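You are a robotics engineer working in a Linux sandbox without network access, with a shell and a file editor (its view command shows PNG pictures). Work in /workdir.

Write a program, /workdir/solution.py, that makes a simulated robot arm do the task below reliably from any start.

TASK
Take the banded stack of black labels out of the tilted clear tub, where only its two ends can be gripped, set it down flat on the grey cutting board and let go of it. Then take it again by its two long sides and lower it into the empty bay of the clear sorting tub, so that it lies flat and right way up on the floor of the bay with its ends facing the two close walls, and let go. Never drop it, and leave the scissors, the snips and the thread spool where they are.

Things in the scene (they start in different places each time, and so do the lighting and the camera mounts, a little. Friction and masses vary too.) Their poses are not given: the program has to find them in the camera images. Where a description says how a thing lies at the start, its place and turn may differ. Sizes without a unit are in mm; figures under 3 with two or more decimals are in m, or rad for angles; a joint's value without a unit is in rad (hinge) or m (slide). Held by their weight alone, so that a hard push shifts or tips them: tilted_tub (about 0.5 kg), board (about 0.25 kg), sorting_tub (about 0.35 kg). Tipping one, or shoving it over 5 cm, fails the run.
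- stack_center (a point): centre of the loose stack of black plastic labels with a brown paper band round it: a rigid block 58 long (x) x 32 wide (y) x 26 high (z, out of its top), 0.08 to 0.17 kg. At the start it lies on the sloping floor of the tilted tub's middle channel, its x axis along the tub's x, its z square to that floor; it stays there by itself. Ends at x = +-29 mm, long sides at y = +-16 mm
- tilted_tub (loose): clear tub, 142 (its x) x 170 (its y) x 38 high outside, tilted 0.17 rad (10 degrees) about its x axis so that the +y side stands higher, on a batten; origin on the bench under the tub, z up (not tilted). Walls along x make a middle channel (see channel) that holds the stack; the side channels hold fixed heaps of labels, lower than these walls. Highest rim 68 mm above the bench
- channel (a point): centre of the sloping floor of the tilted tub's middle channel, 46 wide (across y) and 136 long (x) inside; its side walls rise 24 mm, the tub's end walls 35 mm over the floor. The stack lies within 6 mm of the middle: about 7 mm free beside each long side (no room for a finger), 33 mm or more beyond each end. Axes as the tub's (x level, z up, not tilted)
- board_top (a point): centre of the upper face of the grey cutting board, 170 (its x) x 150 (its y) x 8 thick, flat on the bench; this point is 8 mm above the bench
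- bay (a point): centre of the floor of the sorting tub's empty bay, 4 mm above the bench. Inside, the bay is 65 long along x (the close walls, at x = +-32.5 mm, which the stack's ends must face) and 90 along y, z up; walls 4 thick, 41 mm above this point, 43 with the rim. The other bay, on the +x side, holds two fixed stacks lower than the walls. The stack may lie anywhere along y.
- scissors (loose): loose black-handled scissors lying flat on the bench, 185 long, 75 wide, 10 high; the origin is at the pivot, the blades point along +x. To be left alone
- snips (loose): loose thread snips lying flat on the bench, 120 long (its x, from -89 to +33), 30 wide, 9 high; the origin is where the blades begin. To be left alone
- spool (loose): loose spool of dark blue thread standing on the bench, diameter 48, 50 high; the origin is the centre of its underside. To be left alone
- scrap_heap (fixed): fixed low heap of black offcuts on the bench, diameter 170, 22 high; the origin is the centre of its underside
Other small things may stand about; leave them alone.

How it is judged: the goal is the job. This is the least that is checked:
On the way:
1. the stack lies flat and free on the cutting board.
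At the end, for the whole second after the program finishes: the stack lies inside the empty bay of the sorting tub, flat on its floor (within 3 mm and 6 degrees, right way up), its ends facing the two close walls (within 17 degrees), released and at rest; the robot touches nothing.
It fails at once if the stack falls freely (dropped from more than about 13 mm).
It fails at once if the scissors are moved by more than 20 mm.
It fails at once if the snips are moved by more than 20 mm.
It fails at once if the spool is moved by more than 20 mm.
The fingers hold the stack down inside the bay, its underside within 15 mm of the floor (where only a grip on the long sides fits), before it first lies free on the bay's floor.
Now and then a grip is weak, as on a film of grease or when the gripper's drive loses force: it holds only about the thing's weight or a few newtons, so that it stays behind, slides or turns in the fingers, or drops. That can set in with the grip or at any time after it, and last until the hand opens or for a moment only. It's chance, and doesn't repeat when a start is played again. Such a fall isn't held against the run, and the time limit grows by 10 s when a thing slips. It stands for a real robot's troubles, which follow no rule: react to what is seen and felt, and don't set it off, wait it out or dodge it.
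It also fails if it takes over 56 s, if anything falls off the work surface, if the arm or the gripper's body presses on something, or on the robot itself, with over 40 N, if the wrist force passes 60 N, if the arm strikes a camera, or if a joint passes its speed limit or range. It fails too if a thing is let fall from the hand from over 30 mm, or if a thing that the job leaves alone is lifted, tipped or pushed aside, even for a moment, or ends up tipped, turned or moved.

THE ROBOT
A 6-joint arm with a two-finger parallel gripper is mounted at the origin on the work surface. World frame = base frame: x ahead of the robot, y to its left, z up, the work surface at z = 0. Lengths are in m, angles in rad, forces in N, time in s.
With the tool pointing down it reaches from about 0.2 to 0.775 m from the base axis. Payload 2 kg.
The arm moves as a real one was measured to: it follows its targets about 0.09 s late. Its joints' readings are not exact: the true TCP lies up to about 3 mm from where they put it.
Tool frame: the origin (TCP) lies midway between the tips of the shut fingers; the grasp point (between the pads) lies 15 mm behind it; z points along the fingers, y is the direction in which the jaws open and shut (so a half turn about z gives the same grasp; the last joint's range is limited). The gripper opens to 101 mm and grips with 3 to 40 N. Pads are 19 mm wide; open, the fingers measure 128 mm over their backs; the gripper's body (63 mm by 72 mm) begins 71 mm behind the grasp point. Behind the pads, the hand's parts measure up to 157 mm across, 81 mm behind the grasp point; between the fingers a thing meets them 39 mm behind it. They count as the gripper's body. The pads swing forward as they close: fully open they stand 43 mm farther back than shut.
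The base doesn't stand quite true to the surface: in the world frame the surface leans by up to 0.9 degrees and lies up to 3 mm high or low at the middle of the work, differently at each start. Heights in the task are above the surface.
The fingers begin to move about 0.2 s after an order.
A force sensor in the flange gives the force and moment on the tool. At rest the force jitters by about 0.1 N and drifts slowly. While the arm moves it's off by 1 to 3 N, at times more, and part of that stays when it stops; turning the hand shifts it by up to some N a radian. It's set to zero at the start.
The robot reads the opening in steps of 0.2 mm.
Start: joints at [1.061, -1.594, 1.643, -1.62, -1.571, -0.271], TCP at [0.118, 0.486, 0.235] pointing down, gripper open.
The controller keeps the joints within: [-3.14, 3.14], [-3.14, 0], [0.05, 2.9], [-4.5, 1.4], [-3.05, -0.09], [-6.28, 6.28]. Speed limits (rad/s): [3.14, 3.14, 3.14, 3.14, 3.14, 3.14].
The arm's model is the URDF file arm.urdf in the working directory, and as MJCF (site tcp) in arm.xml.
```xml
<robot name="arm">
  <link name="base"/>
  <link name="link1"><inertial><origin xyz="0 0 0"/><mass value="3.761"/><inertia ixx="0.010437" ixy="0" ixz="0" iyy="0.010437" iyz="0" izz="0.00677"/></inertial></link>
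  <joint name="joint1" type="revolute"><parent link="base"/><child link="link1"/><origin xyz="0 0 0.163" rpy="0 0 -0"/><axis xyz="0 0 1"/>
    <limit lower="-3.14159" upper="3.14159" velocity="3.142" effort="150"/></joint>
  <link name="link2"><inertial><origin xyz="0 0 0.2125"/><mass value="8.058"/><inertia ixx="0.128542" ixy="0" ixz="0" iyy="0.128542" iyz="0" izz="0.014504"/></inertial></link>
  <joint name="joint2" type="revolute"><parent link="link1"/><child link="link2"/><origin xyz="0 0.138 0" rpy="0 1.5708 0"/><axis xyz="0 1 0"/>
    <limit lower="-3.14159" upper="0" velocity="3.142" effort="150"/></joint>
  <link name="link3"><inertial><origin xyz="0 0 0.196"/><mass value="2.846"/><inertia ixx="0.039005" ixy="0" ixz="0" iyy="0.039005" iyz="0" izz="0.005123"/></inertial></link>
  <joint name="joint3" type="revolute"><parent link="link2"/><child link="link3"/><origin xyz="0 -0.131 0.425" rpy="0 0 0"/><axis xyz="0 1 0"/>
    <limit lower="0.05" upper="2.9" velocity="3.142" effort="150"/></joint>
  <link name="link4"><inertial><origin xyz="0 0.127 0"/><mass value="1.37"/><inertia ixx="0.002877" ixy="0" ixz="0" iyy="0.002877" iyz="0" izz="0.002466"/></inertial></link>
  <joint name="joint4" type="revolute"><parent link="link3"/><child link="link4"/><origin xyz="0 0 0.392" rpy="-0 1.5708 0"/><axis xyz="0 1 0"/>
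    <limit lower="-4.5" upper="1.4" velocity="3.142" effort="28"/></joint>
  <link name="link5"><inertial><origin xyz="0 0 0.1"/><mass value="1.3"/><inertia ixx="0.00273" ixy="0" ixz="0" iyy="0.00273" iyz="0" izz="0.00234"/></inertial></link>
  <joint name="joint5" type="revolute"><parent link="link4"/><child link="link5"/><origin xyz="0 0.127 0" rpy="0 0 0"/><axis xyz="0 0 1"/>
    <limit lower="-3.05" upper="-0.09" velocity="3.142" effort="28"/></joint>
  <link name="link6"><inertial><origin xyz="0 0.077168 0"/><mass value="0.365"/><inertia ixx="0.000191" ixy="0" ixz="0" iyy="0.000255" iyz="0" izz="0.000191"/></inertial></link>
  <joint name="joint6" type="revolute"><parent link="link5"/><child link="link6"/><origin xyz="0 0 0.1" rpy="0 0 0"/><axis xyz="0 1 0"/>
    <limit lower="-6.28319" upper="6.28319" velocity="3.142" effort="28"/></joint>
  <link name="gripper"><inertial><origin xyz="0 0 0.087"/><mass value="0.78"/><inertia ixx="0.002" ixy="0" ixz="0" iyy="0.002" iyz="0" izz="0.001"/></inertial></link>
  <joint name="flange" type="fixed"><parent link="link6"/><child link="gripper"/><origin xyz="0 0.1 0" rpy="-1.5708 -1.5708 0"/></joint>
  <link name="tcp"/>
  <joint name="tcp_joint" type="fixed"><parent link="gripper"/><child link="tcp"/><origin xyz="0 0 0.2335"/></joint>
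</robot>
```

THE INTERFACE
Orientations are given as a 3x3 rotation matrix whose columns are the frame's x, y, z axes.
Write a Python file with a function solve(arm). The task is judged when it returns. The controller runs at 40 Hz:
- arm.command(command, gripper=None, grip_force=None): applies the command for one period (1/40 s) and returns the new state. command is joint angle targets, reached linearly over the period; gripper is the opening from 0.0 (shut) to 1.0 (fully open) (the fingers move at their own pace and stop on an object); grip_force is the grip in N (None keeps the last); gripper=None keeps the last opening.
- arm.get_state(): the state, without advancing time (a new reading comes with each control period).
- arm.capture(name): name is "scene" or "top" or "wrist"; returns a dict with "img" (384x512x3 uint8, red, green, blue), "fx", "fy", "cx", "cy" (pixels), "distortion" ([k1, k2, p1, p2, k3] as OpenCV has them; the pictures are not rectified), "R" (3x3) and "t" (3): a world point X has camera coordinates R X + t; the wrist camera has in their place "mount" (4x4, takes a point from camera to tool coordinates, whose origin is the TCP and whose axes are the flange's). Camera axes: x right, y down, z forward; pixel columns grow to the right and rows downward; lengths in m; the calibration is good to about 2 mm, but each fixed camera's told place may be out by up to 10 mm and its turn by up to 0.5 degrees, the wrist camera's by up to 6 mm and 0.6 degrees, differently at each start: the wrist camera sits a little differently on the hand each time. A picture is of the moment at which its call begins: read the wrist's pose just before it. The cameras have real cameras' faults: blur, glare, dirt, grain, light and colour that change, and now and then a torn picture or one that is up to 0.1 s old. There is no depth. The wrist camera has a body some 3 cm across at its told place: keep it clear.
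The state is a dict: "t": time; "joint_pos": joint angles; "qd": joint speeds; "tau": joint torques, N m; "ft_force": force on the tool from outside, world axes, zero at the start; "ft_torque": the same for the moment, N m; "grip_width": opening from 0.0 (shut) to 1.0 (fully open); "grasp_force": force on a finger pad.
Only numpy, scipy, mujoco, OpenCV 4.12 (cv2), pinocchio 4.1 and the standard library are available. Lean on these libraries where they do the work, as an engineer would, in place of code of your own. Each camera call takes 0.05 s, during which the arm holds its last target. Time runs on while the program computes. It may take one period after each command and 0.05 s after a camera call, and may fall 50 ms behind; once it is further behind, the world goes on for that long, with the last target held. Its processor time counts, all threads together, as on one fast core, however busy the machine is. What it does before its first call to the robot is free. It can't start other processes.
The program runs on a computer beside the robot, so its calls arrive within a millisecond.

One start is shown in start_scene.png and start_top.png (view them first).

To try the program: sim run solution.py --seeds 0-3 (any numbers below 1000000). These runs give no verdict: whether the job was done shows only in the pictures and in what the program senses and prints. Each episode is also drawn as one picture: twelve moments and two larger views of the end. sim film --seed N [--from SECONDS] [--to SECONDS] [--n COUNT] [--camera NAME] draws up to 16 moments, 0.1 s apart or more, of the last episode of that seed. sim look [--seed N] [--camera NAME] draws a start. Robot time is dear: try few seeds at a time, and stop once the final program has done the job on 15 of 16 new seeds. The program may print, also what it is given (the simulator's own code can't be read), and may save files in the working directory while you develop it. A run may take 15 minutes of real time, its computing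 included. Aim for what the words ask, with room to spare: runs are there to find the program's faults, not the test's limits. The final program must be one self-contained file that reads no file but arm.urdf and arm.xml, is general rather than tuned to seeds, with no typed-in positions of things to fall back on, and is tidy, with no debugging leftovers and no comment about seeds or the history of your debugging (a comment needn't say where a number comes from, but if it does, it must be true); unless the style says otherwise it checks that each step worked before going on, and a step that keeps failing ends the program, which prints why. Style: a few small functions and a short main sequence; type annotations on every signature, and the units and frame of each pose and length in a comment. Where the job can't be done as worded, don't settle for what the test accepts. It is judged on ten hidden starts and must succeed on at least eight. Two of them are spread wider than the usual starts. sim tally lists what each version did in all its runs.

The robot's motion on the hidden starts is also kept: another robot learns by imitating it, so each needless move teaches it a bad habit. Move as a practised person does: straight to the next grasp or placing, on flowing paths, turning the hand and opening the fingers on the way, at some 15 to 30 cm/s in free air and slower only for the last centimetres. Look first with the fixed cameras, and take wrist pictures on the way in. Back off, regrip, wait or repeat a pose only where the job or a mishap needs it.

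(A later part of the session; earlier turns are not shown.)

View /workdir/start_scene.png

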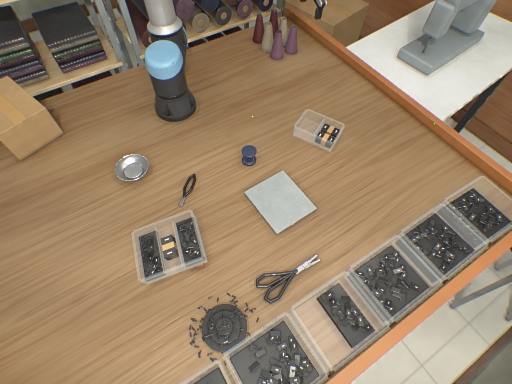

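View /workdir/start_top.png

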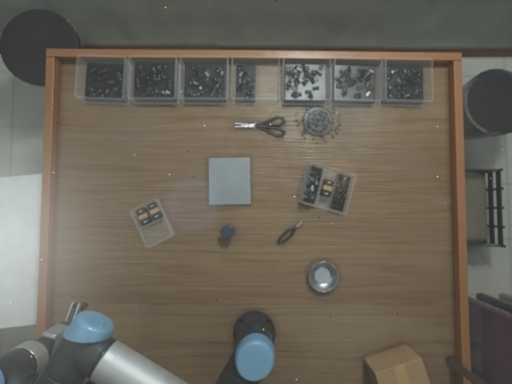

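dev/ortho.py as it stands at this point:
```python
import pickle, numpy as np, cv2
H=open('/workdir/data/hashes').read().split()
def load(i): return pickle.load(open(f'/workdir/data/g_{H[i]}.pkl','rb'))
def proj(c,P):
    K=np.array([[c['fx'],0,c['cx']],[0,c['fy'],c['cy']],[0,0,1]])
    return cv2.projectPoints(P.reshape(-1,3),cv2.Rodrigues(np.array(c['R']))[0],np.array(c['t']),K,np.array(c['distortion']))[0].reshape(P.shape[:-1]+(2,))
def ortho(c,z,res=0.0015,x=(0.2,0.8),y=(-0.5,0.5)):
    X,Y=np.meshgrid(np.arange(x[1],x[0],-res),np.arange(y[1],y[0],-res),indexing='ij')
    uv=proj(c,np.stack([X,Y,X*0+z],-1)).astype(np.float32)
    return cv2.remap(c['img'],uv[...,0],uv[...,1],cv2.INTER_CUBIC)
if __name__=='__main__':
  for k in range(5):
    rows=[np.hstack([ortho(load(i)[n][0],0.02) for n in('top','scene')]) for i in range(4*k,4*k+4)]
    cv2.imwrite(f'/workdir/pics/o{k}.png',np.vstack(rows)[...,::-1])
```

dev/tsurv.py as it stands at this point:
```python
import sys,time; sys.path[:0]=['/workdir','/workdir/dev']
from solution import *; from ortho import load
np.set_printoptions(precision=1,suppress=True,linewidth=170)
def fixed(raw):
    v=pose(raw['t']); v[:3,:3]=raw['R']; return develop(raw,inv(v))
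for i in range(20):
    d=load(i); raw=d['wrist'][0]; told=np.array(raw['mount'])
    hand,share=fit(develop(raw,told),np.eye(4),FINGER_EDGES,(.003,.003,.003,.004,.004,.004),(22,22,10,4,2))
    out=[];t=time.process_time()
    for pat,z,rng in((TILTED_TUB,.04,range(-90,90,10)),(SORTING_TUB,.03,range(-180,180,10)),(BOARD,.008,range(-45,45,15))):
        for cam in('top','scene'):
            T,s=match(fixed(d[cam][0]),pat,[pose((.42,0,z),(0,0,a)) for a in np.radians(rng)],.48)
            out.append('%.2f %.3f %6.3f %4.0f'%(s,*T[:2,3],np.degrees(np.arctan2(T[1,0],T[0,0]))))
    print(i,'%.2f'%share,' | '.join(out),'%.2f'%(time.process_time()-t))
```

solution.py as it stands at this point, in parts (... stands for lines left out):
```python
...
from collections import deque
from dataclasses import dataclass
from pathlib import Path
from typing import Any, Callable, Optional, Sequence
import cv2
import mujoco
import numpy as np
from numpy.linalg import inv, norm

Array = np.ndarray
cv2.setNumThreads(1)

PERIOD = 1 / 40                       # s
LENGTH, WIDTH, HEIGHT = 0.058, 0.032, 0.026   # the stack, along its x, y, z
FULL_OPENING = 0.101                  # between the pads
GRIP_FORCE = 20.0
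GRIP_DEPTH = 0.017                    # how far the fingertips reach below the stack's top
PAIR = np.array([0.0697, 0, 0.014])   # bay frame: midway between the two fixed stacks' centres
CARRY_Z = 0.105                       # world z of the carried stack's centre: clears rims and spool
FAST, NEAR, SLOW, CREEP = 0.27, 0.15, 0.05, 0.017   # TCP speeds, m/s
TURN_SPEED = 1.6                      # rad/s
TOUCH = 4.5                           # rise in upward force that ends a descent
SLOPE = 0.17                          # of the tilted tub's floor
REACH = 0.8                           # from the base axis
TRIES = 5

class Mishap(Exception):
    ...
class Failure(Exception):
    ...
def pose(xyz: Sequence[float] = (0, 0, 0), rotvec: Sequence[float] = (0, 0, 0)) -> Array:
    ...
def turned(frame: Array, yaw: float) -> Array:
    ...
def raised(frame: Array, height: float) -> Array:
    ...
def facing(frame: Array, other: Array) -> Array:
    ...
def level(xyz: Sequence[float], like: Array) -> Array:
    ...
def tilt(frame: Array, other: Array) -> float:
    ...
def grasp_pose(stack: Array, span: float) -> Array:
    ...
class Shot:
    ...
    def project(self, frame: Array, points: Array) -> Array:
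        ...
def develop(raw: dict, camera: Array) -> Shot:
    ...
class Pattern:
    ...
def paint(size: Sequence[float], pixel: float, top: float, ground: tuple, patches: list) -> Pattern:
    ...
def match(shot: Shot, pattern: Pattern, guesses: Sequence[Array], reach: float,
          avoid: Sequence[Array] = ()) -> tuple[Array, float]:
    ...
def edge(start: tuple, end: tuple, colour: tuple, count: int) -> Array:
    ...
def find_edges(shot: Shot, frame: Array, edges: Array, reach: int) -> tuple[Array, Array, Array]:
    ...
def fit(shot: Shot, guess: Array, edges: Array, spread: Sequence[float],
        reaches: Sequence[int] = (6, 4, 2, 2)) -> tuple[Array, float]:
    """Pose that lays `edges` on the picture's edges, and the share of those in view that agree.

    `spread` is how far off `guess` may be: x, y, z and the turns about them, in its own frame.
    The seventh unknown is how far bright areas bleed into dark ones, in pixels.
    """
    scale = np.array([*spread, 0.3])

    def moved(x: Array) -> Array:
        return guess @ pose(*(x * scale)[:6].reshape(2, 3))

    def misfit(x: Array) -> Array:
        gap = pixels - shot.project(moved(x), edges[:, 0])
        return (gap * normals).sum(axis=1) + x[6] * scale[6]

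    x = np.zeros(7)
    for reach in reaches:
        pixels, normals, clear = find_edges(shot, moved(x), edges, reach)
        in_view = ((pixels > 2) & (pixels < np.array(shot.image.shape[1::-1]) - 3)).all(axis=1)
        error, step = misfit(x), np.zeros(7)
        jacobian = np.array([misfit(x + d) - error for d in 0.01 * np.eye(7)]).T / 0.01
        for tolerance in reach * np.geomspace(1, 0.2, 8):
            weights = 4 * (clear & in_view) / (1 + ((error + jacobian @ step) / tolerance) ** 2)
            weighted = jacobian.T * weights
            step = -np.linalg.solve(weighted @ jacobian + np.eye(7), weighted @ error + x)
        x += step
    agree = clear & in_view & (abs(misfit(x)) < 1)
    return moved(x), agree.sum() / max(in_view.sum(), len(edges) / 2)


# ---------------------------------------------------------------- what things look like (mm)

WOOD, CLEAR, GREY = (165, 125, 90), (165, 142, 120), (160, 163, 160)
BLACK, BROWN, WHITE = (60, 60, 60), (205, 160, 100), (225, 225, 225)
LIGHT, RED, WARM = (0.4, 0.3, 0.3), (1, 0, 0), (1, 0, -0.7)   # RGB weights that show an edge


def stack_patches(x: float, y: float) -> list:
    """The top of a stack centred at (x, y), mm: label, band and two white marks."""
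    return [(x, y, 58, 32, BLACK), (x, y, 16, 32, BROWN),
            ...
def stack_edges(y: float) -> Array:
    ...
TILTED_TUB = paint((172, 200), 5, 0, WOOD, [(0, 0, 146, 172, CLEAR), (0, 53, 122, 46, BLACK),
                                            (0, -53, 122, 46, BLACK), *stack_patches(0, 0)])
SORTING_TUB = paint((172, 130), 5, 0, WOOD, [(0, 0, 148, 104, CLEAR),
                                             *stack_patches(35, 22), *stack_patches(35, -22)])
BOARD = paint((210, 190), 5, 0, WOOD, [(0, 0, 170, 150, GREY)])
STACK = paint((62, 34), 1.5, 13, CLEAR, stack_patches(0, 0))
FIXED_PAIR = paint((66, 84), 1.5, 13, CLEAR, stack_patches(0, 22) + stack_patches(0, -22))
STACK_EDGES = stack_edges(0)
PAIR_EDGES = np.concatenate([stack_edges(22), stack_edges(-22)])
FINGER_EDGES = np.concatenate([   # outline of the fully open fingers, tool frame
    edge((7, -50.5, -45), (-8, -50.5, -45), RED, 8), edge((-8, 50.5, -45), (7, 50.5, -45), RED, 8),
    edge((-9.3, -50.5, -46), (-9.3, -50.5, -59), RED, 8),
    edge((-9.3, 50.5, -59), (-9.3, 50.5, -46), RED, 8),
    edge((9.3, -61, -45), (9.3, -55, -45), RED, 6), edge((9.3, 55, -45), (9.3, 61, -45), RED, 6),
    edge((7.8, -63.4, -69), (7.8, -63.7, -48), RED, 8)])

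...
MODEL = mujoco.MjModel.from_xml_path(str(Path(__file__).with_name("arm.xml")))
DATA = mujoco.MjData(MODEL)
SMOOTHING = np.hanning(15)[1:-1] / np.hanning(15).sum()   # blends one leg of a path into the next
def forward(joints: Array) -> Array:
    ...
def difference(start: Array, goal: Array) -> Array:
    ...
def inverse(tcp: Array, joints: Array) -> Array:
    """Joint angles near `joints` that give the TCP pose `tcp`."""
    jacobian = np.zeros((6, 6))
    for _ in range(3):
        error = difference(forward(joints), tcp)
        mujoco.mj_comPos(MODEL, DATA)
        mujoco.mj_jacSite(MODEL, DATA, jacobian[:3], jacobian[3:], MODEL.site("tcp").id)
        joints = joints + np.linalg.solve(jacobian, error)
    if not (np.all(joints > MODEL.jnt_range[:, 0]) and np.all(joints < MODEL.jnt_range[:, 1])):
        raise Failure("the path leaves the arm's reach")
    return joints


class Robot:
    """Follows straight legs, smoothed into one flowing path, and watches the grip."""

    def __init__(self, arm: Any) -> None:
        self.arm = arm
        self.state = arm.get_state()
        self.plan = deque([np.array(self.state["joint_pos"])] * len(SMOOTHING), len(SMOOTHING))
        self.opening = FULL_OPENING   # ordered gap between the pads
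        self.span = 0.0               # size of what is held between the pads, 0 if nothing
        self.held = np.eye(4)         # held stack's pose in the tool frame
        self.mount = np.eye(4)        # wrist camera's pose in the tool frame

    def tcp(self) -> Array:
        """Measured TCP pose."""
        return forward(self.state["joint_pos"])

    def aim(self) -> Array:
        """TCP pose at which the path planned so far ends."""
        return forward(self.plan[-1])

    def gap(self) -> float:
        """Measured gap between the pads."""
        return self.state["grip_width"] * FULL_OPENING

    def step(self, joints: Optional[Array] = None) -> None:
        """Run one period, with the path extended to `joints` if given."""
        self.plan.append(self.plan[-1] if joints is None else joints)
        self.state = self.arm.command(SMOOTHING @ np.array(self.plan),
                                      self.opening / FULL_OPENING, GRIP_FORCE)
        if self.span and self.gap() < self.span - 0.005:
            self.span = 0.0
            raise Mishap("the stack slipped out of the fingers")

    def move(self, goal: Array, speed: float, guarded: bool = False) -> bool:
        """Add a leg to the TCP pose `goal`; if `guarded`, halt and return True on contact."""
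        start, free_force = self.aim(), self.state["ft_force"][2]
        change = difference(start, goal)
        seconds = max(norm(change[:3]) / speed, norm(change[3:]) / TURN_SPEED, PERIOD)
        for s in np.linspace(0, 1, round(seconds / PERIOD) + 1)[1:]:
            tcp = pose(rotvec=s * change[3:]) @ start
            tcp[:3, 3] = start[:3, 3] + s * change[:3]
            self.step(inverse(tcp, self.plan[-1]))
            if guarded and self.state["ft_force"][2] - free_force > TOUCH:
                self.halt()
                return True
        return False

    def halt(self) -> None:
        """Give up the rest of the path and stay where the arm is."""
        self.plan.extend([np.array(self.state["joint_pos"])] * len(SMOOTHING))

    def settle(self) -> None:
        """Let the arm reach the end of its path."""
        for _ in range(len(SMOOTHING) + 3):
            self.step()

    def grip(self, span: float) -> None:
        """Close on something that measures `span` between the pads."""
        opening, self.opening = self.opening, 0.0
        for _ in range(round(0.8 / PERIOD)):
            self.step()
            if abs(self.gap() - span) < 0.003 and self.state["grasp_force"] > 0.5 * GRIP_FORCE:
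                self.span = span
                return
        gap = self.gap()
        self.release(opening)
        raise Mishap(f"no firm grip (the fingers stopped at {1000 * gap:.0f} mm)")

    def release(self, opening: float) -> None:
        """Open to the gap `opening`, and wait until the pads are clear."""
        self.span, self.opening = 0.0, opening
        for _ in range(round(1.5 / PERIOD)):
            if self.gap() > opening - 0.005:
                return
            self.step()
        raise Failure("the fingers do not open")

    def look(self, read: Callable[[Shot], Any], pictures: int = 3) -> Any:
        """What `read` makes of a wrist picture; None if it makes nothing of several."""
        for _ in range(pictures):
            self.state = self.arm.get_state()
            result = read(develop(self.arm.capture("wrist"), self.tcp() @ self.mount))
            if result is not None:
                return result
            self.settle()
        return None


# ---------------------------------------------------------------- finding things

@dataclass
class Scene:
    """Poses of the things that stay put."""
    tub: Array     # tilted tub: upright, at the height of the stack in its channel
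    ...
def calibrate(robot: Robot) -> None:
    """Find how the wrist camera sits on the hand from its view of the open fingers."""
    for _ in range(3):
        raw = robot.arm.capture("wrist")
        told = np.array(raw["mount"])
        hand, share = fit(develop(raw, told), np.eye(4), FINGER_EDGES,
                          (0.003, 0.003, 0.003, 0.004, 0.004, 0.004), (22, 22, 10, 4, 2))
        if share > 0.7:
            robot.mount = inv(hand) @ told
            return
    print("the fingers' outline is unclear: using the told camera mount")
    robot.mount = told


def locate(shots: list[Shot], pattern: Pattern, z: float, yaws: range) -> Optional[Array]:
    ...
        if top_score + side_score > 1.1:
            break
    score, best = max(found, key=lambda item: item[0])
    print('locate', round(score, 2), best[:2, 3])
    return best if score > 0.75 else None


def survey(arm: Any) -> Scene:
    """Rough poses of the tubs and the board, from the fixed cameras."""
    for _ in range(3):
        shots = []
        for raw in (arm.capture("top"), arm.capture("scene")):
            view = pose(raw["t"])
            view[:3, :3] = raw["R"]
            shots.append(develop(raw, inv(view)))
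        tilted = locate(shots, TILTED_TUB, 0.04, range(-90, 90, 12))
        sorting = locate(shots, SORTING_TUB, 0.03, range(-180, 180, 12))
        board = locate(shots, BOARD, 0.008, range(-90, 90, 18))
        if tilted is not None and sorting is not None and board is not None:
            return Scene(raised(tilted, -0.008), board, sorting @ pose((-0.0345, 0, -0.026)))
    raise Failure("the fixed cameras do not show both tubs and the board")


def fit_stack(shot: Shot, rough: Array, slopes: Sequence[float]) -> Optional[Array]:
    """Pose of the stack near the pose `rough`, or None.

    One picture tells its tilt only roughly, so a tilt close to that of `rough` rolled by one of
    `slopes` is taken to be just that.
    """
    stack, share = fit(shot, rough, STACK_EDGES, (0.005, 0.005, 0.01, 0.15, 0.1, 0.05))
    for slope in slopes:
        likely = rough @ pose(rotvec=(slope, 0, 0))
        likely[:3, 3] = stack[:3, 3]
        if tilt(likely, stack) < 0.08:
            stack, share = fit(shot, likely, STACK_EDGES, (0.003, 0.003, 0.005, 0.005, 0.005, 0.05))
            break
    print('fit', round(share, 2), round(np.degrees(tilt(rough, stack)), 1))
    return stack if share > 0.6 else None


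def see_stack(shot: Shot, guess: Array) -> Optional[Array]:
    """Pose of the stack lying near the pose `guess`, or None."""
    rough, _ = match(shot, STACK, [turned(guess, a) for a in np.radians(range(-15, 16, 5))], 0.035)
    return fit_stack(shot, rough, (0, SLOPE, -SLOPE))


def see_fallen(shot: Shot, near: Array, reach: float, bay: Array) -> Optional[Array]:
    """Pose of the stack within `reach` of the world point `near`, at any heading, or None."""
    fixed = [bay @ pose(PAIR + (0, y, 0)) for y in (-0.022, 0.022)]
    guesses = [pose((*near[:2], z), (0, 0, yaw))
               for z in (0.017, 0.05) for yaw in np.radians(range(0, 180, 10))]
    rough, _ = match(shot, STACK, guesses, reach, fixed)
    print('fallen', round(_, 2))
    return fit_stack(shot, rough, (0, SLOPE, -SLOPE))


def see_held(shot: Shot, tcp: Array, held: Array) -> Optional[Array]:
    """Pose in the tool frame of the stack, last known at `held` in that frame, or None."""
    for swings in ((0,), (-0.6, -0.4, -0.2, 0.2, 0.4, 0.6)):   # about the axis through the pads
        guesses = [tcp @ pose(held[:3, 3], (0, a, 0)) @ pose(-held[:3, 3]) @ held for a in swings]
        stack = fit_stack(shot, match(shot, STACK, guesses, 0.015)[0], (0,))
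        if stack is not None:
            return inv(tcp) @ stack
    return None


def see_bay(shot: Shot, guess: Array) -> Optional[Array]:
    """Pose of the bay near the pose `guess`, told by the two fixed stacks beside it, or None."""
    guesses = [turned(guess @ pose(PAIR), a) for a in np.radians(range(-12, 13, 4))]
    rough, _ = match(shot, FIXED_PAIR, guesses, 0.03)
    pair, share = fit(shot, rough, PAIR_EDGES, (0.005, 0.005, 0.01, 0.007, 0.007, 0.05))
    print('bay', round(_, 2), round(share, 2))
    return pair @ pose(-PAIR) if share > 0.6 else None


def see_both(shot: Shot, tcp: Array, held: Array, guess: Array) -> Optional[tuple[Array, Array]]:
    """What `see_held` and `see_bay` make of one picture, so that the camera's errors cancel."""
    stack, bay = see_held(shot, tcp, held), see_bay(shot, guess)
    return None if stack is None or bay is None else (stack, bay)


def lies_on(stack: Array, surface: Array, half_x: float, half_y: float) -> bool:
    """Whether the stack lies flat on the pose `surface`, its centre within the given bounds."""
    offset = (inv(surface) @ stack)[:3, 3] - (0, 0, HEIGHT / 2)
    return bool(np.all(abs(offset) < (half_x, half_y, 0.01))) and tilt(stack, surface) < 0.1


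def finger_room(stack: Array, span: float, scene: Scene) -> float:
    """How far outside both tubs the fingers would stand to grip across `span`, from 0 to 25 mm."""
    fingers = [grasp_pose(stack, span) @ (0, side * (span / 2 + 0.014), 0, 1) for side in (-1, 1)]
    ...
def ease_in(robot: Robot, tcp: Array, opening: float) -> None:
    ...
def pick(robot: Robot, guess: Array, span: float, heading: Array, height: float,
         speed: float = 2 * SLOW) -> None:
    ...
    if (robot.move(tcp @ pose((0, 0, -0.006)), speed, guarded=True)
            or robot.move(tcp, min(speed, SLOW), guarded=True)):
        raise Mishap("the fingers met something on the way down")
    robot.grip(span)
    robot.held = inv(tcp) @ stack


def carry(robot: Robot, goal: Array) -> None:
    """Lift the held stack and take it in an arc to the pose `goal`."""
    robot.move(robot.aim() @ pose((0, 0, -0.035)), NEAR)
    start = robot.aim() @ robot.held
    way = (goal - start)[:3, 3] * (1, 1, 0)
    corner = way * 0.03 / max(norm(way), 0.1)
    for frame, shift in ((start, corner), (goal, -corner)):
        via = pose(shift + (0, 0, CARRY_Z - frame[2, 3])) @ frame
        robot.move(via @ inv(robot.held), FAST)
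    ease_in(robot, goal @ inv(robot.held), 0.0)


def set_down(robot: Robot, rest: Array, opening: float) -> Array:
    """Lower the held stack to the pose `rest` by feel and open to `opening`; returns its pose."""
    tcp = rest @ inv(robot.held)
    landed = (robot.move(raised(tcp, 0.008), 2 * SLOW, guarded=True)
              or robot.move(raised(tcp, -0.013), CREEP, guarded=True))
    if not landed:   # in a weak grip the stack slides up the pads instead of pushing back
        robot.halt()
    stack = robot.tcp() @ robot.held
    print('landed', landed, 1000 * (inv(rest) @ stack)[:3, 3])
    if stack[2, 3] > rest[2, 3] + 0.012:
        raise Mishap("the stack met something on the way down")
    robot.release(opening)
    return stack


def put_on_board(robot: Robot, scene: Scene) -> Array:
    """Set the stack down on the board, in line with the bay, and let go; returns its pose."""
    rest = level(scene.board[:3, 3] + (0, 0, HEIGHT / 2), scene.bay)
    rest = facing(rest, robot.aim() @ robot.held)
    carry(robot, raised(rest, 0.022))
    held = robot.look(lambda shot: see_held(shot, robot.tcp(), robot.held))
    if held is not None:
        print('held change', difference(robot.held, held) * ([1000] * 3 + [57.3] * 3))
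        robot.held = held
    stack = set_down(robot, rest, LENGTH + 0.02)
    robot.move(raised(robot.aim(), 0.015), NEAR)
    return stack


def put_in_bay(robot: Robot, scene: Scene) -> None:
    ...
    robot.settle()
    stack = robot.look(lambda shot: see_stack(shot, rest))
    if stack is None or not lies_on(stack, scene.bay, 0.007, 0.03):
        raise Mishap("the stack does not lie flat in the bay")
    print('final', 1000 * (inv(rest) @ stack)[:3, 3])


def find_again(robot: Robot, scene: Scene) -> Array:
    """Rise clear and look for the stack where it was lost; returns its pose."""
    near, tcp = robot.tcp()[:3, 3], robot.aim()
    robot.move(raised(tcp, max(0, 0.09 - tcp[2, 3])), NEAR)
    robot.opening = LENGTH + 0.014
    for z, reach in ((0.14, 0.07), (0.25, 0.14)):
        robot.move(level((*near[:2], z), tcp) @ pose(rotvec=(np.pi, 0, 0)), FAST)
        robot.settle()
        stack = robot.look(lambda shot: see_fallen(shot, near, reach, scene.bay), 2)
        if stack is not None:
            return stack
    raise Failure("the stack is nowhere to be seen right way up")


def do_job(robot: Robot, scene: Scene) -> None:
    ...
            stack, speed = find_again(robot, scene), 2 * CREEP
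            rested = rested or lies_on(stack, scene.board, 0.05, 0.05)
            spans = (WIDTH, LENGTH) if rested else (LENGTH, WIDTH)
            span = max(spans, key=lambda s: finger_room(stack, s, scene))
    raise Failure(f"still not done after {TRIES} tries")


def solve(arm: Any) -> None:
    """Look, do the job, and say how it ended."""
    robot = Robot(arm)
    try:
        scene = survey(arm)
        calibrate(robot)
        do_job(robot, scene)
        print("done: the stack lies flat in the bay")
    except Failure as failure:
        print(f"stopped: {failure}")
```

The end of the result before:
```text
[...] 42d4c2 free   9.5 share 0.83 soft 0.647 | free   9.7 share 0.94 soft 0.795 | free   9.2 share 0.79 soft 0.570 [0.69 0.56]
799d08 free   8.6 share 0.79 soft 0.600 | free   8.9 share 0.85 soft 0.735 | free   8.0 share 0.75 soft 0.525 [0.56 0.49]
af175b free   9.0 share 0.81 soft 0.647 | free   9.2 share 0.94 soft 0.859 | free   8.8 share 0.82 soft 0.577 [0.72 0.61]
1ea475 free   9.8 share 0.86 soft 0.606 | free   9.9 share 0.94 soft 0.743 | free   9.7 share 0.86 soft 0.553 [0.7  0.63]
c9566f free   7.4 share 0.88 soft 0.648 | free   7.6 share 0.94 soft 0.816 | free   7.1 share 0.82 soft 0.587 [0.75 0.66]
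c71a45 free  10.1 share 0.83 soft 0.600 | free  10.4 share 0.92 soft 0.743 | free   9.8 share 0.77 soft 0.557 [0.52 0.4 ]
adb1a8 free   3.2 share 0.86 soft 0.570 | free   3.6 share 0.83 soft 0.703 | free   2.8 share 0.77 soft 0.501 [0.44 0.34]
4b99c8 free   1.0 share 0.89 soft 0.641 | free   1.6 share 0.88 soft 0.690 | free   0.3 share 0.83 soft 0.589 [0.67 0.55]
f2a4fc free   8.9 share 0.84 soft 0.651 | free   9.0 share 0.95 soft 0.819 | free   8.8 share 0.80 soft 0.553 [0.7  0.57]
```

```bash
cd /workdir; python - <<'E'
s=open('solution.py').read()
def rep(a,b):
    global s
    assert s.count(a)==1,a
    s=s.replace(a,b)
def between(a,b,new):
    global s
    i=s.index(a); j=s.index(b) if b else len(s); s=s[:i]+new+s[j:]
rep('''    """Pose that lays `edges` on the picture's edges, and the share of those in view that agree.''','''    """Pose that lays `edges` on the picture's edges, and how well they agree, from 0 to 1.''')
rep('''    agree = clear & in_view & (abs(misfit(x)) < 1)
    return moved(x), agree.sum() / max(in_view.sum(), len(edges) / 2)
''','''    agreement = (clear & in_view) / (1 + (misfit(x) / 0.7) ** 2)
    return moved(x), agreement.sum() / max(in_view.sum(), len(edges) / 2)


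@dataclass
class Face:
    """The upper face of a thing, as the wrist camera sees it."""
    patterns: list[Pattern]   # one for each kind of lighting
    edges: Array


def see(shot: Shot, face: Face, guesses: Sequence[Array], reach: float,
        avoid: Sequence[Array] = ()) -> Optional[Array]:
    """Exact pose of a thing that `match` finds, or None.

    One picture tells a tilt only roughly, so the guess's stands unless another fits much better.
    """
    for pattern in face.patterns:
        rough, _ = match(shot, pattern, guesses, reach, avoid)
        found, score = fit(shot, rough, face.edges, (0.005, 0.005, 0.01, 0.008, 0.008, 0.05))
        free, free_score = fit(shot, rough, face.edges, (0.005, 0.005, 0.01, 0.15, 0.15, 0.05))
        print('see', round(_, 2), round(score, 2), round(free_score, 2), round(np.degrees(tilt(rough, free)), 1))
        if free_score > score + 0.07:
            found, score = free, free_score
        if score > 0.58:
            return found
    return None
''')
between("BLACK, BROWN, WHITE","FINGER_EDGES = ",'''BLACK, SHINY, BROWN, WHITE = (60, 60, 60), (180, 180, 180), (205, 160, 100), (225, 225, 225)
LIGHT, RED, WARM = (0.4, 0.3, 0.3), (1, 0, 0), (1, 0, -0.7)   # RGB weights that show an edge


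def stack_patches(x: float, y: float, label: tuple = BLACK) -> list:
    """The top of a stack centred at (x, y), mm: the label, the band, then two white marks."""
    return [(x, y, 58, 32, label), (x, y, 16, 32, BROWN),
            (x - 20, y, 3.2, 12, WHITE), (x + 20, y, 3.2, 12, WHITE)]


def stack_edges(y: float, marks: bool = True) -> Array:
    """Edges on the top of a stack centred at (0, y, 0), mm: band, outline and marks."""
    lines = []
    for s in (-1, 1):
        lines += [edge((8.1 * s, y - 16 * s, 13.4), (8.1 * s, y + 16 * s, 13.4), WARM, 8),
                  edge((28.7 * s, y + 15 * s, 13), (28.7 * s, y - 15 * s, 13), RED, 4)]
        lines += [edge((x + 9 * s, y - 15.6 * s, 13), (x - 9 * s, y - 15.6 * s, 13), RED, 2)
                  for x in (-19, 19)]
        if marks:
            corners = [(20 * s + dx, y + dy, 13)
                       for dx, dy in ((-1.6, -6.1), (1.6, -6.1), (1.6, 6.1), (-1.6, 6.1))]
            lines += [edge(corners[k - 1], corners[k], LIGHT, 3 if k % 2 else 5) for k in range(4)]
    return np.concatenate(lines)


TUB_PATCHES = [(0, 0, 146, 172, CLEAR), (0, 53, 122, 46, BLACK), (0, -53, 122, 46, BLACK),
               *stack_patches(0, 0)]
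TILTED_TUB, TILTED_TUB_FINE = (paint((172, 200), pixel, 0, WOOD, TUB_PATCHES) for pixel in (5, 2.5))
SORTING_TUB = paint((172, 130), 5, 0, WOOD, [(0, 0, 148, 104, CLEAR),
                                             *stack_patches(35, 22), *stack_patches(35, -22)])
BOARD = paint((210, 190), 5, 0, WOOD, [(0, 0, 170, 150, GREY)])
STACK_TOP = Face([paint((62, 34), 1.5, 13, CLEAR, stack_patches(0, 0, label))
                  for label in (BLACK, SHINY)], stack_edges(0))
STACK_BLANK = Face([paint((66, 40), 1.5, 13, CLEAR, stack_patches(0, 0)[:2])],   # side or underside
                   stack_edges(0, marks=False))
FIXED_PAIR = Face([paint((66, 84), 1.5, 13, CLEAR,
                         stack_patches(0, 22, label) + stack_patches(0, -22, label))
                   for label in (BLACK, SHINY)], np.concatenate([stack_edges(22), stack_edges(-22)]))
''')
rep("    tub: Array     # tilted tub: upright, at the height of the stack in its channel","    tub: Array     # tilted tub: sloping as its floor does, at the height of the stack's centre")
rep("hand, share = fit(","hand, score = fit(")
rep("        if share > 0.7:","        print('fingers', round(score, 2))\n        if score > 0.6:")
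rep("def survey(",'''def sloped(shots: list[Shot], tub: Array) -> Array:
    """The tilted tub's upright pose `tub`, sloped the way that fits the fixed cameras better."""
    def score(frame: Array) -> float:
        nearby = [turned(frame, a) for a in np.radians((-3, 0, 3))]
        return sum(match(shot, TILTED_TUB_FINE, nearby, 0.025)[1] for shot in shots)

    print('slope', [round(score(tub @ pose(rotvec=(s, 0, 0))), 2) for s in (SLOPE, -SLOPE)])
    return max((tub @ pose(rotvec=(s, 0, 0)) for s in (SLOPE, -SLOPE)), key=score)


def survey(''')
rep("            return Scene(raised(tilted, -0.008), board, sorting @ pose((-0.0345, 0, -0.026)))","""            return Scene(raised(sloped(shots, tilted), -0.008), board,
                         sorting @ pose((-0.0345, 0, -0.026)))""")
between("def fit_stack(","def lies_on(",'''def see_stack(shot: Shot, guess: Array) -> Optional[Array]:
    """Pose of the stack lying near the pose `guess`, or None."""
    return see(shot, STACK_TOP, [turned(guess, a) for a in np.radians(range(-15, 16, 5))], 0.035)


def see_held(shot: Shot, tcp: Array, held: Array) -> Optional[Array]:
    """Pose in the tool frame of the stack, last known at `held` in that frame, or None."""
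    for swings in ((0,), (-0.6, -0.4, -0.2, 0.2, 0.4, 0.6)):   # about the axis through the pads
        guesses = [tcp @ pose(held[:3, 3], (0, a, 0)) @ pose(-held[:3, 3]) @ held for a in swings]
        stack = see(shot, STACK_TOP, guesses, 0.015)
        if stack is not None:
            return inv(tcp) @ stack
    return None


def see_fit(shot: Shot, tcp: Array, held: Array, bay: Array) -> Optional[tuple[Array, Array]]:
    """Better values of `held` (tool frame) and `bay`, or None.

    The bay is told by the two fixed stacks beside it. Both poses come from one picture, so
    that errors of the camera's mount and of the joints cancel.
    """
    guesses = [turned(bay @ pose(PAIR), a) for a in np.radians(range(-12, 13, 4))]
    pair, stack = see(shot, FIXED_PAIR, guesses, 0.03), see_held(shot, tcp, held)
    if pair is None or stack is None:
        return None
    return stack, level(pair[:3, 3], pair) @ pose(-PAIR)


def see_fallen(shot: Shot, near: Array, reach: float, bay: Array) -> Optional[tuple[Array, bool]]:
    """The stack within `reach` of the world point `near`, or None.

    Gives its pose, with z out of whichever face is up, and whether that face is its top.
    """
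    fixed = [bay @ pose(PAIR + (0, y, 0)) for y in (-0.022, 0.022)]
    flat = [pose((*near[:2], z), (0, 0, yaw))
            for z in (0.017, 0.05) for yaw in np.radians(range(0, 180, 10))]
    for face in (STACK_TOP, STACK_BLANK):
        for lean in ((0, 0, 0), (0.45, 0, 0), (-0.45, 0, 0), (0, 0.4, 0), (0, -0.4, 0)):
            stack = see(shot, face, [guess @ pose(rotvec=lean) for guess in flat], reach, fixed)
            if stack is not None:
                return stack, face is STACK_TOP
    return None


''')
between("def pick(","def carry(",'''def grasp(robot: Robot, stack: Array, tcp: Array, span: float, run_in: float, speed: float) -> None:
    """Grip the stack, at the pose `stack`, across `span` with the TCP at the pose `tcp`.

    The last `run_in` of the way is along the fingers, at `speed`.
    """
    robot.opening = span + CLEARANCE
    robot.move(tcp @ pose((0, 0, -run_in)), NEAR)
    if (robot.move(tcp @ pose((0, 0, -0.006)), speed, guarded=True)
            or robot.move(tcp, min(speed, SLOW), guarded=True)):
        raise Mishap("the fingers met something on the way down")
    robot.grip(span)
    robot.held = inv(tcp) @ stack


def pick(robot: Robot, guess: Array, span: float, heading: Array, height: float) -> None:
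    """Grip the stack near the pose `guess` across `span`, looking from `height` above the grip.

    The hand's x axis points like that of the pose `heading`.
    """
    view = facing(grasp_pose(guess, span), heading) @ pose((0, 0, -height))
    ease_in(robot, view, span + CLEARANCE)
    stack = robot.look(lambda shot: see_stack(shot, guess), 2)
    if stack is None:
        raise Mishap("the stack is not where it was expected")
    print('pick', stack[:3, 3], np.degrees(np.arcsin(stack[2, :2])))
    grasp(robot, stack, facing(grasp_pose(stack, span), view), span, 0.6 * height, STEADY)


''')
rep("2 * SLOW, guarded","STEADY, guarded")
rep("FAST, NEAR, SLOW, CREEP = 0.27, 0.15, 0.05, 0.017   # TCP speeds, m/s","FAST, NEAR, STEADY, SLOW, WARY, CREEP = 0.27, 0.15, 0.1, 0.05, 0.033, 0.017   # TCP speeds, m/s")
rep("GRIP_FORCE = 20.0","CLEARANCE = 0.014                     # by which the open pads' gap exceeds what they will grip\nGRIP_FORCE = 20.0")
rep("see_held(shot, robot.tcp(), robot.held))","see_held(shot, robot.tcp(), robot.held), 1)")
rep("see_both(","see_fit(")
between("def find_again(","def solve(",'''# ---------------------------------------------------------------- after a mishap

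def find_again(robot: Robot, scene: Scene) -> tuple[Array, bool]:
    """Rise clear and look for the stack where it was lost; returns what `see_fallen` does."""
    near, tcp = robot.tcp()[:3, 3], robot.aim()
    robot.move(raised(tcp, max(0, 0.09 - tcp[2, 3])), NEAR)
    robot.opening = LENGTH + CLEARANCE
    for z, reach in ((0.14, 0.08), (0.22, 0.13)):
        robot.move(level((*near[:2], z), tcp) @ pose(rotvec=(np.pi, 0, 0)), FAST)
        robot.settle()
        seen = robot.look(lambda shot: see_fallen(shot, near, reach, scene.bay), 1)
        if seen is not None:
            print('found', seen[1], seen[0][:3, 3], np.degrees(np.arcsin(seen[0][2, :2])))
            return seen
    raise Failure("the stack is nowhere to be seen")


def regrip(robot: Robot, scene: Scene, stack: Array, spans: Sequence[float]) -> None:
    """Grip the stack, at the pose `stack`, across the first of `spans` that has most room."""
    span = max(spans, key=lambda s: finger_room(stack, s, scene))
    tcp = facing(grasp_pose(stack, span), scene.bay if span == WIDTH else robot.aim())
    grasp(robot, stack, tcp, span, 0.045, WARY)


def grip_to_roll(robot: Robot, scene: Scene, stack: Array) -> None:
    """Grip a stack lying wrong way up on the board so that setting it down rolls it a quarter turn.

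    It always rolls the same way, and the camera dips on the side of the lower tub.
    """
    way = (scene.bay - stack)[:2, 3]
    to_bay = pose(rotvec=(0, 0, np.arctan2(way[1], way[0])))
    stack = facing(stack, turned(to_bay, np.pi / 2))
    tcp = grasp_pose(stack @ pose(rotvec=(np.pi / 4, 0, 0)), LENGTH) @ pose((0, 0, -0.004))
    grasp(robot, stack @ pose(rotvec=(np.pi / 2, 0, 0)), facing(tcp, to_bay), LENGTH, 0.03, WARY)


def find_upright(robot: Robot, scene: Scene) -> Array:
    """Find the stack again, and right it on the board if it has tumbled; returns its pose."""
    for _ in range(5):
        stack, upright = find_again(robot, scene)
        if upright:
            return stack
        if lies_on(stack, scene.board, 0.025, 0.025):
            grip_to_roll(robot, scene, stack)
        else:
            regrip(robot, scene, stack, (LENGTH,))
        put_on_board(robot, scene)
    raise Failure("the stack will not come right way up")


# ---------------------------------------------------------------- the job

def do_job(robot: Robot, scene: Scene) -> None:
    """Tub to board by the ends, board to bay by the sides; after a mishap, take the stack again."""
    rested = False   # whether the stack has lain on the board
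    for attempt in range(TRIES):
        try:
            via_board = True
            if attempt == 0:
                pick(robot, scene.tub, LENGTH, robot.aim(), 0.07)
            elif not robot.span:
                stack = find_upright(robot, scene)
                rested = rested or lies_on(stack, scene.board, 0.045, 0.045)
                regrip(robot, scene, stack, (WIDTH, LENGTH) if rested else (LENGTH, WIDTH))
                via_board = not (rested and robot.span == WIDTH)
            if via_board:
                stack, rested = put_on_board(robot, scene), True
                pick(robot, stack, WIDTH, scene.bay, 0.022)
            put_in_bay(robot, scene)
            return
        except Mishap as mishap:
            print(f"{robot.state['t']:.1f} s: {mishap}")
    raise Failure(f"still not done after {TRIES} tries")


''')
open('solution.py','w').write(s)
E
cat > dev/tfall.py <<'E'
import sys,pickle,glob,io,contextlib,os,time; sys.path[:0]=['/workdir','/workdir/dev']
from solution import *; from ortho import load
np.set_printoptions(precision=3,suppress=True,linewidth=170)
def cap(fn,*a):
    f=io.StringIO(); t=time.process_time()
    with contextlib.redirect_stdout(f): r=fn(*a)
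    return r,f.getvalue().replace('\n',' ; ').replace('see ','')+'%dms'%(1000*(time.process_time()-t))
class A:
    def __init__(s,d): s.d=d
    def capture(s,n): return s.d[n][0]
class R: pass
def shots(f):
    log,pics=pickle.load(open(f,'rb')); d={}
    for n,st,c in pics: d.setdefault(n,[]).append(c)
    r=R(); r.arm=A(d); cap(calibrate,r); sc,_=cap(survey,r.arm)
    W=[(forward(st['joint_pos']),c) for n,st,c in pics if n=='wrist'][1:]
    return sc,[(t,develop(c,t@r.mount)) for t,c in W]
if __name__=='__main__':
  for i in range(20):
    r=R(); r.arm=A(load(i)); print(i,cap(calibrate,r)[1],cap(survey,r.arm)[1].split('slope')[1])
  for f in sorted(glob.glob('data/r_*'),key=os.path.getmtime)[2:]:
    sc,W=shots(f); print(f[7:13],'tub',cap(see_stack,W[0][1],sc.tub)[1],end=' ')
    if len(W)==5 and f[7:13] not in('c71a45','adb1a8'):
        print('| held',cap(see_held,W[1][1],W[1][0],inv(facing(grasp_pose(np.eye(4),LENGTH),pose(rotvec=(0,0,1.5)))))[1],'| fit',cap(see_fit,W[3][1],W[3][0],inv(grasp_pose(np.eye(4),WIDTH)),sc.bay)[1])
    else:
        for t,s in W[1::2] if len(W)==5 else W[3:4]:
            r,txt=cap(see_fallen,s,t[:3,3],.08,sc.bay); print('\n   fallen',txt,r and (r[1],r[0][:3,3],r[0][2,:2]))
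E
python dev/tfall.py
```

```text
0 fingers 0.94 ; 9ms  [1.38, 1.15] ; 472ms
1 fingers 0.93 ; 6ms  [1.61, 1.44] ; 673ms
2 fingers 0.88 ; 6ms  [1.43, 1.18] ; 448ms
3 fingers 0.93 ; 5ms  [1.63, 1.57] ; 446ms
4 fingers 0.92 ; 6ms  [1.63, 1.21] ; 453ms
5 fingers 0.9 ; 5ms  [1.63, 1.52] ; 681ms
6 fingers 0.96 ; 5ms  [1.44, 1.24] ; 463ms
7 fingers 0.81 ; 7ms  [1.68, 1.6] ; 454ms
8 fingers 0.91 ; 6ms  [1.47, 1.09] ; 454ms
9 fingers 0.91 ; 5ms  [1.62, 1.52] ; 454ms
10 fingers 0.91 ; 6ms  [1.29, 1.05] ; 448ms
11 fingers 0.9 ; 5ms  [1.57, 1.14] ; 441ms
12 fingers 0.83 ; 5ms  [1.28, 1.13] ; 438ms
13 fingers 0.83 ; 5ms  [1.63, 1.54] ; 650ms
14 fingers 0.9 ; 5ms  [1.45, 1.25] ; 440ms
15 fingers 0.9 ; 6ms  [1.64, 1.46] ; 421ms
16 fingers 0.84 ; 5ms  [1.05, 0.95] ; 552ms
17 fingers 0.9 ; 5ms  [1.33, 1.13] ; 455ms
18 fingers 0.97 ; 6ms  [1.39, 1.36] ; 457ms
19 fingers 0.91 ; 5ms  [1.27, 1.22] ; 464ms
f65c80 tub 0.94 0.89 0.89 0.5 ; 15ms | held 0.87 0.78 0.82 2.2 ; 5ms | fit 0.79 0.88 0.88 0.7 ; 0.64 0.74 0.75 0.6 ; 24ms
a2342c tub 0.87 0.9 0.91 1.2 ; 15ms | held 0.83 0.83 0.86 2.4 ; 5ms | fit 0.73 0.87 0.88 0.2 ; 0.72 0.77 0.76 0.9 ; 25ms
5874b4 tub 0.86 0.9 0.91 0.5 ; 15ms | held 0.8 0.82 0.83 0.7 ; 5ms | fit 0.67 0.88 0.89 1.1 ; 0.65 0.81 0.81 0.4 ; 23ms
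42d4c2 tub 0.91 0.88 0.89 0.7 ; 15ms | held 0.72 0.79 0.79 0.8 ; 5ms | fit 0.67 0.86 0.85 1.6 ; 0.48 0.73 0.75 1.1 ; 23ms
799d08 tub 0.8 0.81 0.83 1.0 ; 14ms | held 0.78 0.72 0.77 2.3 ; 5ms | fit 0.7 0.87 0.88 0.5 ; 0.68 0.71 0.74 2.1 ; 22ms
af175b tub 0.88 0.92 0.92 0.6 ; 15ms | held 0.76 0.78 0.83 1.7 ; 5ms | fit 0.82 0.87 0.87 0.7 ; 0.81 0.84 0.84 0.5 ; 22ms
1ea475 tub 0.9 0.86 0.86 0.4 ; 14ms | held 0.79 0.79 0.79 0.7 ; 5ms | fit 0.79 0.86 0.86 0.7 ; 0.69 0.77 0.77 1.3 ; 21ms
c9566f tub 0.9 0.9 0.91 2.3 ; 14ms | held 0.86 0.73 0.84 3.1 ; 5ms | fit 0.76 0.89 0.89 0.6 ; 0.67 0.73 0.73 0.5 ; 21ms
c71a45 tub 0.8 0.85 0.85 1.1 ; 14ms 
   fallen 0.61 0.36 0.45 11.3 ; 0.35 0.22 0.2 5.9 ; 0.63 0.27 0.34 11.8 ; 0.38 0.18 0.18 7.4 ; 0.66 0.33 0.32 7.1 ; 0.35 0.21 0.27 23.8 ; 0.58 0.34 0.43 19.6 ; 0.35 0.13 0.26 21.7 ; 0.61 0.34 0.43 21.3 ; 0.38 0.23 0.24 7.6 ; 0.57 0.36 0.32 11.6 ; 0.55 0.68 0.66 6.6 ; 1273ms (False, array([0.355, 0.18 , 0.003]), array([-0.051,  0.431]))

   fallen 0.66 0.4 0.42 10.9 ; 0.38 0.18 0.17 2.1 ; 0.67 0.38 0.38 5.4 ; 0.4 0.28 0.26 7.0 ; 0.69 0.33 0.39 3.8 ; 0.39 0.2 0.19 2.0 ; 0.6 0.36 0.38 7.3 ; 0.39 0.19 0.23 8.9 ; 0.63 0.29 0.42 19.9 ; 0.39 0.19 0.18 10.4 ; 0.6 0.73 0.79 8.7 ; 1194ms (False, array([0.358, 0.185, 0.012]), array([-0.001,  0.   ]))
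adb1a8 tub 0.55 0.78 0.78 6.0 ; 14ms 
   fallen 0.49 0.09 0.1 5.6 ; 0.44 0.13 0.12 6.7 ; 0.46 0.33 0.3 4.5 ; 0.45 0.19 0.21 14.6 ; 0.45 0.23 0.27 16.8 ; 0.41 0.2 0.22 2.0 ; 0.45 0.17 0.16 1.3 ; 0.42 0.18 0.21 28.7 ; 0.5 0.14 0.14 4.7 ; 0.41 0.08 0.12 24.2 ; 0.48 0.0 0.0 0.0 ; 0.49 0.45 0.41 4.1 ; 0.54 0.0 0.03 0.5 ; 0.52 0.04 0.07 1.6 ; 0.52 0.15 0.13 3.5 ; 1686ms None

   fallen 0.41 0.16 0.15 0.4 ; 0.41 0.19 0.26 6.0 ; 0.48 0.17 0.14 42.7 ; 0.42 0.33 0.3 25.5 ; 0.48 0.18 0.16 7.5 ; 0.39 0.21 0.23 10.8 ; 0.4 0.24 0.24 4.2 ; 0.41 0.14 0.24 15.4 ; 0.43 0.17 0.21 3.5 ; 0.41 0.3 0.35 10.4 ; 0.45 0.07 0.04 2.1 ; 0.44 0.11 0.07 0.6 ; 0.5 0.0 0.0 0.0 ; 0.53 0.03 0.04 0.1 ; 0.49 0.08 0.09 1.4 ; 1632ms None
4b99c8 tub 0.87 0.8 0.79 8.4 ; 15ms | held 0.69 0.66 0.74 2.9 ; 5ms | fit 0.74 0.88 0.89 0.5 ; 0.66 0.71 0.71 0.8 ; 22ms
f2a4fc tub 0.94 0.9 0.9 1.0 ; 16ms 
   fallen 0.85 0.86 0.87 1.2 ; 123ms (True, array([0.592, 0.141, 0.015]), array([0.001, 0.   ]))
```

```bash
cd /workdir; cat > dev/tg.py <<'E'
import sys; sys.path[:0]=['/workdir/dev']
from tfall import *; import solution as S
sc,W=shots(glob.glob('data/r_adb1a8*')[0])
ims=[]
for k,(x,y) in ((0,(240,130)),(1,(240,50)),(3,(230,30))):
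    ims.append(cv2.resize(W[k][1].image[y:y+110,x:x+150].clip(0,255).astype(np.uint8),None,fx=4,fy=4)[...,::-1])
cv2.imwrite('pics/z.png',np.hstack(ims))
print(W[1][1].image[115,250:360:4].astype(int).T)
for size,lab,band,wh in [((52,26),170,(215,180,150),215),((52,26),150,(215,175,140),215),((52,26),190,(225,190,160),230),((56,28),160,(215,175,140),215)]:
    P=paint(size,1.5,13,CLEAR,[(0,0,58,32,(lab,)*3),(0,0,16,32,band),(-20,0,3.2,12,(wh,)*3),(20,0,3.2,12,(wh,)*3)])
    F=Face([P],STACK_TOP.edges)
    for k,reach in((0,.035),(1,.08),(3,.13)):
        t,s=W[k]; g=[turned(sc.tub,a) for a in np.radians(range(-15,16,5))] if k==0 else [pose((*t[:2,3],z),(0,0,a)) for z in(.017,.05) for a in np.radians(range(0,180,10))]
        print(size,lab,k,cap(see,s,F,g,reach)[1])
E
python dev/tg.py
```

View /workdir/pics/z.png

```text
[[ 53  88 130 136 155 215 146 149 151 153 143 206 210 211 212 213 208 167 174 178 181 184 246 183 180 174 124 128]
 [ 41  86 129 135 155 213 144 147 150 151 120 180 183 184 186 186 181 159 172 177 180 180 246 180 178 173  98  98]
 [ 28  84 126 132 156 204 141 144 147 148  97 151 154 156 158 158 150 145 168 173 176 176 243 176 175 169  72  72]]
(52, 26) 170 0 0.68 0.78 0.78 6.1 ; 13ms
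(52, 26) 170 1 0.54 0.6 0.78 12.1 ; 108ms
(52, 26) 170 3 0.6 0.72 0.77 9.4 ; 181ms
(52, 26) 150 0 0.78 0.78 0.78 6.0 ; 15ms
(52, 26) 150 1 0.56 0.6 0.78 12.1 ; 109ms
(52, 26) 150 3 0.63 0.72 0.77 9.4 ; 187ms
(52, 26) 190 0 0.53 0.78 0.78 6.1 ; 15ms
(52, 26) 190 1 0.47 0.6 0.78 12.1 ; 104ms
(52, 26) 190 3 0.53 0.73 0.77 9.2 ; 194ms
(56, 28) 160 0 0.7 0.78 0.78 6.0 ; 15ms
(56, 28) 160 1 0.54 0.6 0.76 12.2 ; 107ms
(56, 28) 160 3 0.6 0.72 0.77 9.4 ; 196ms
```

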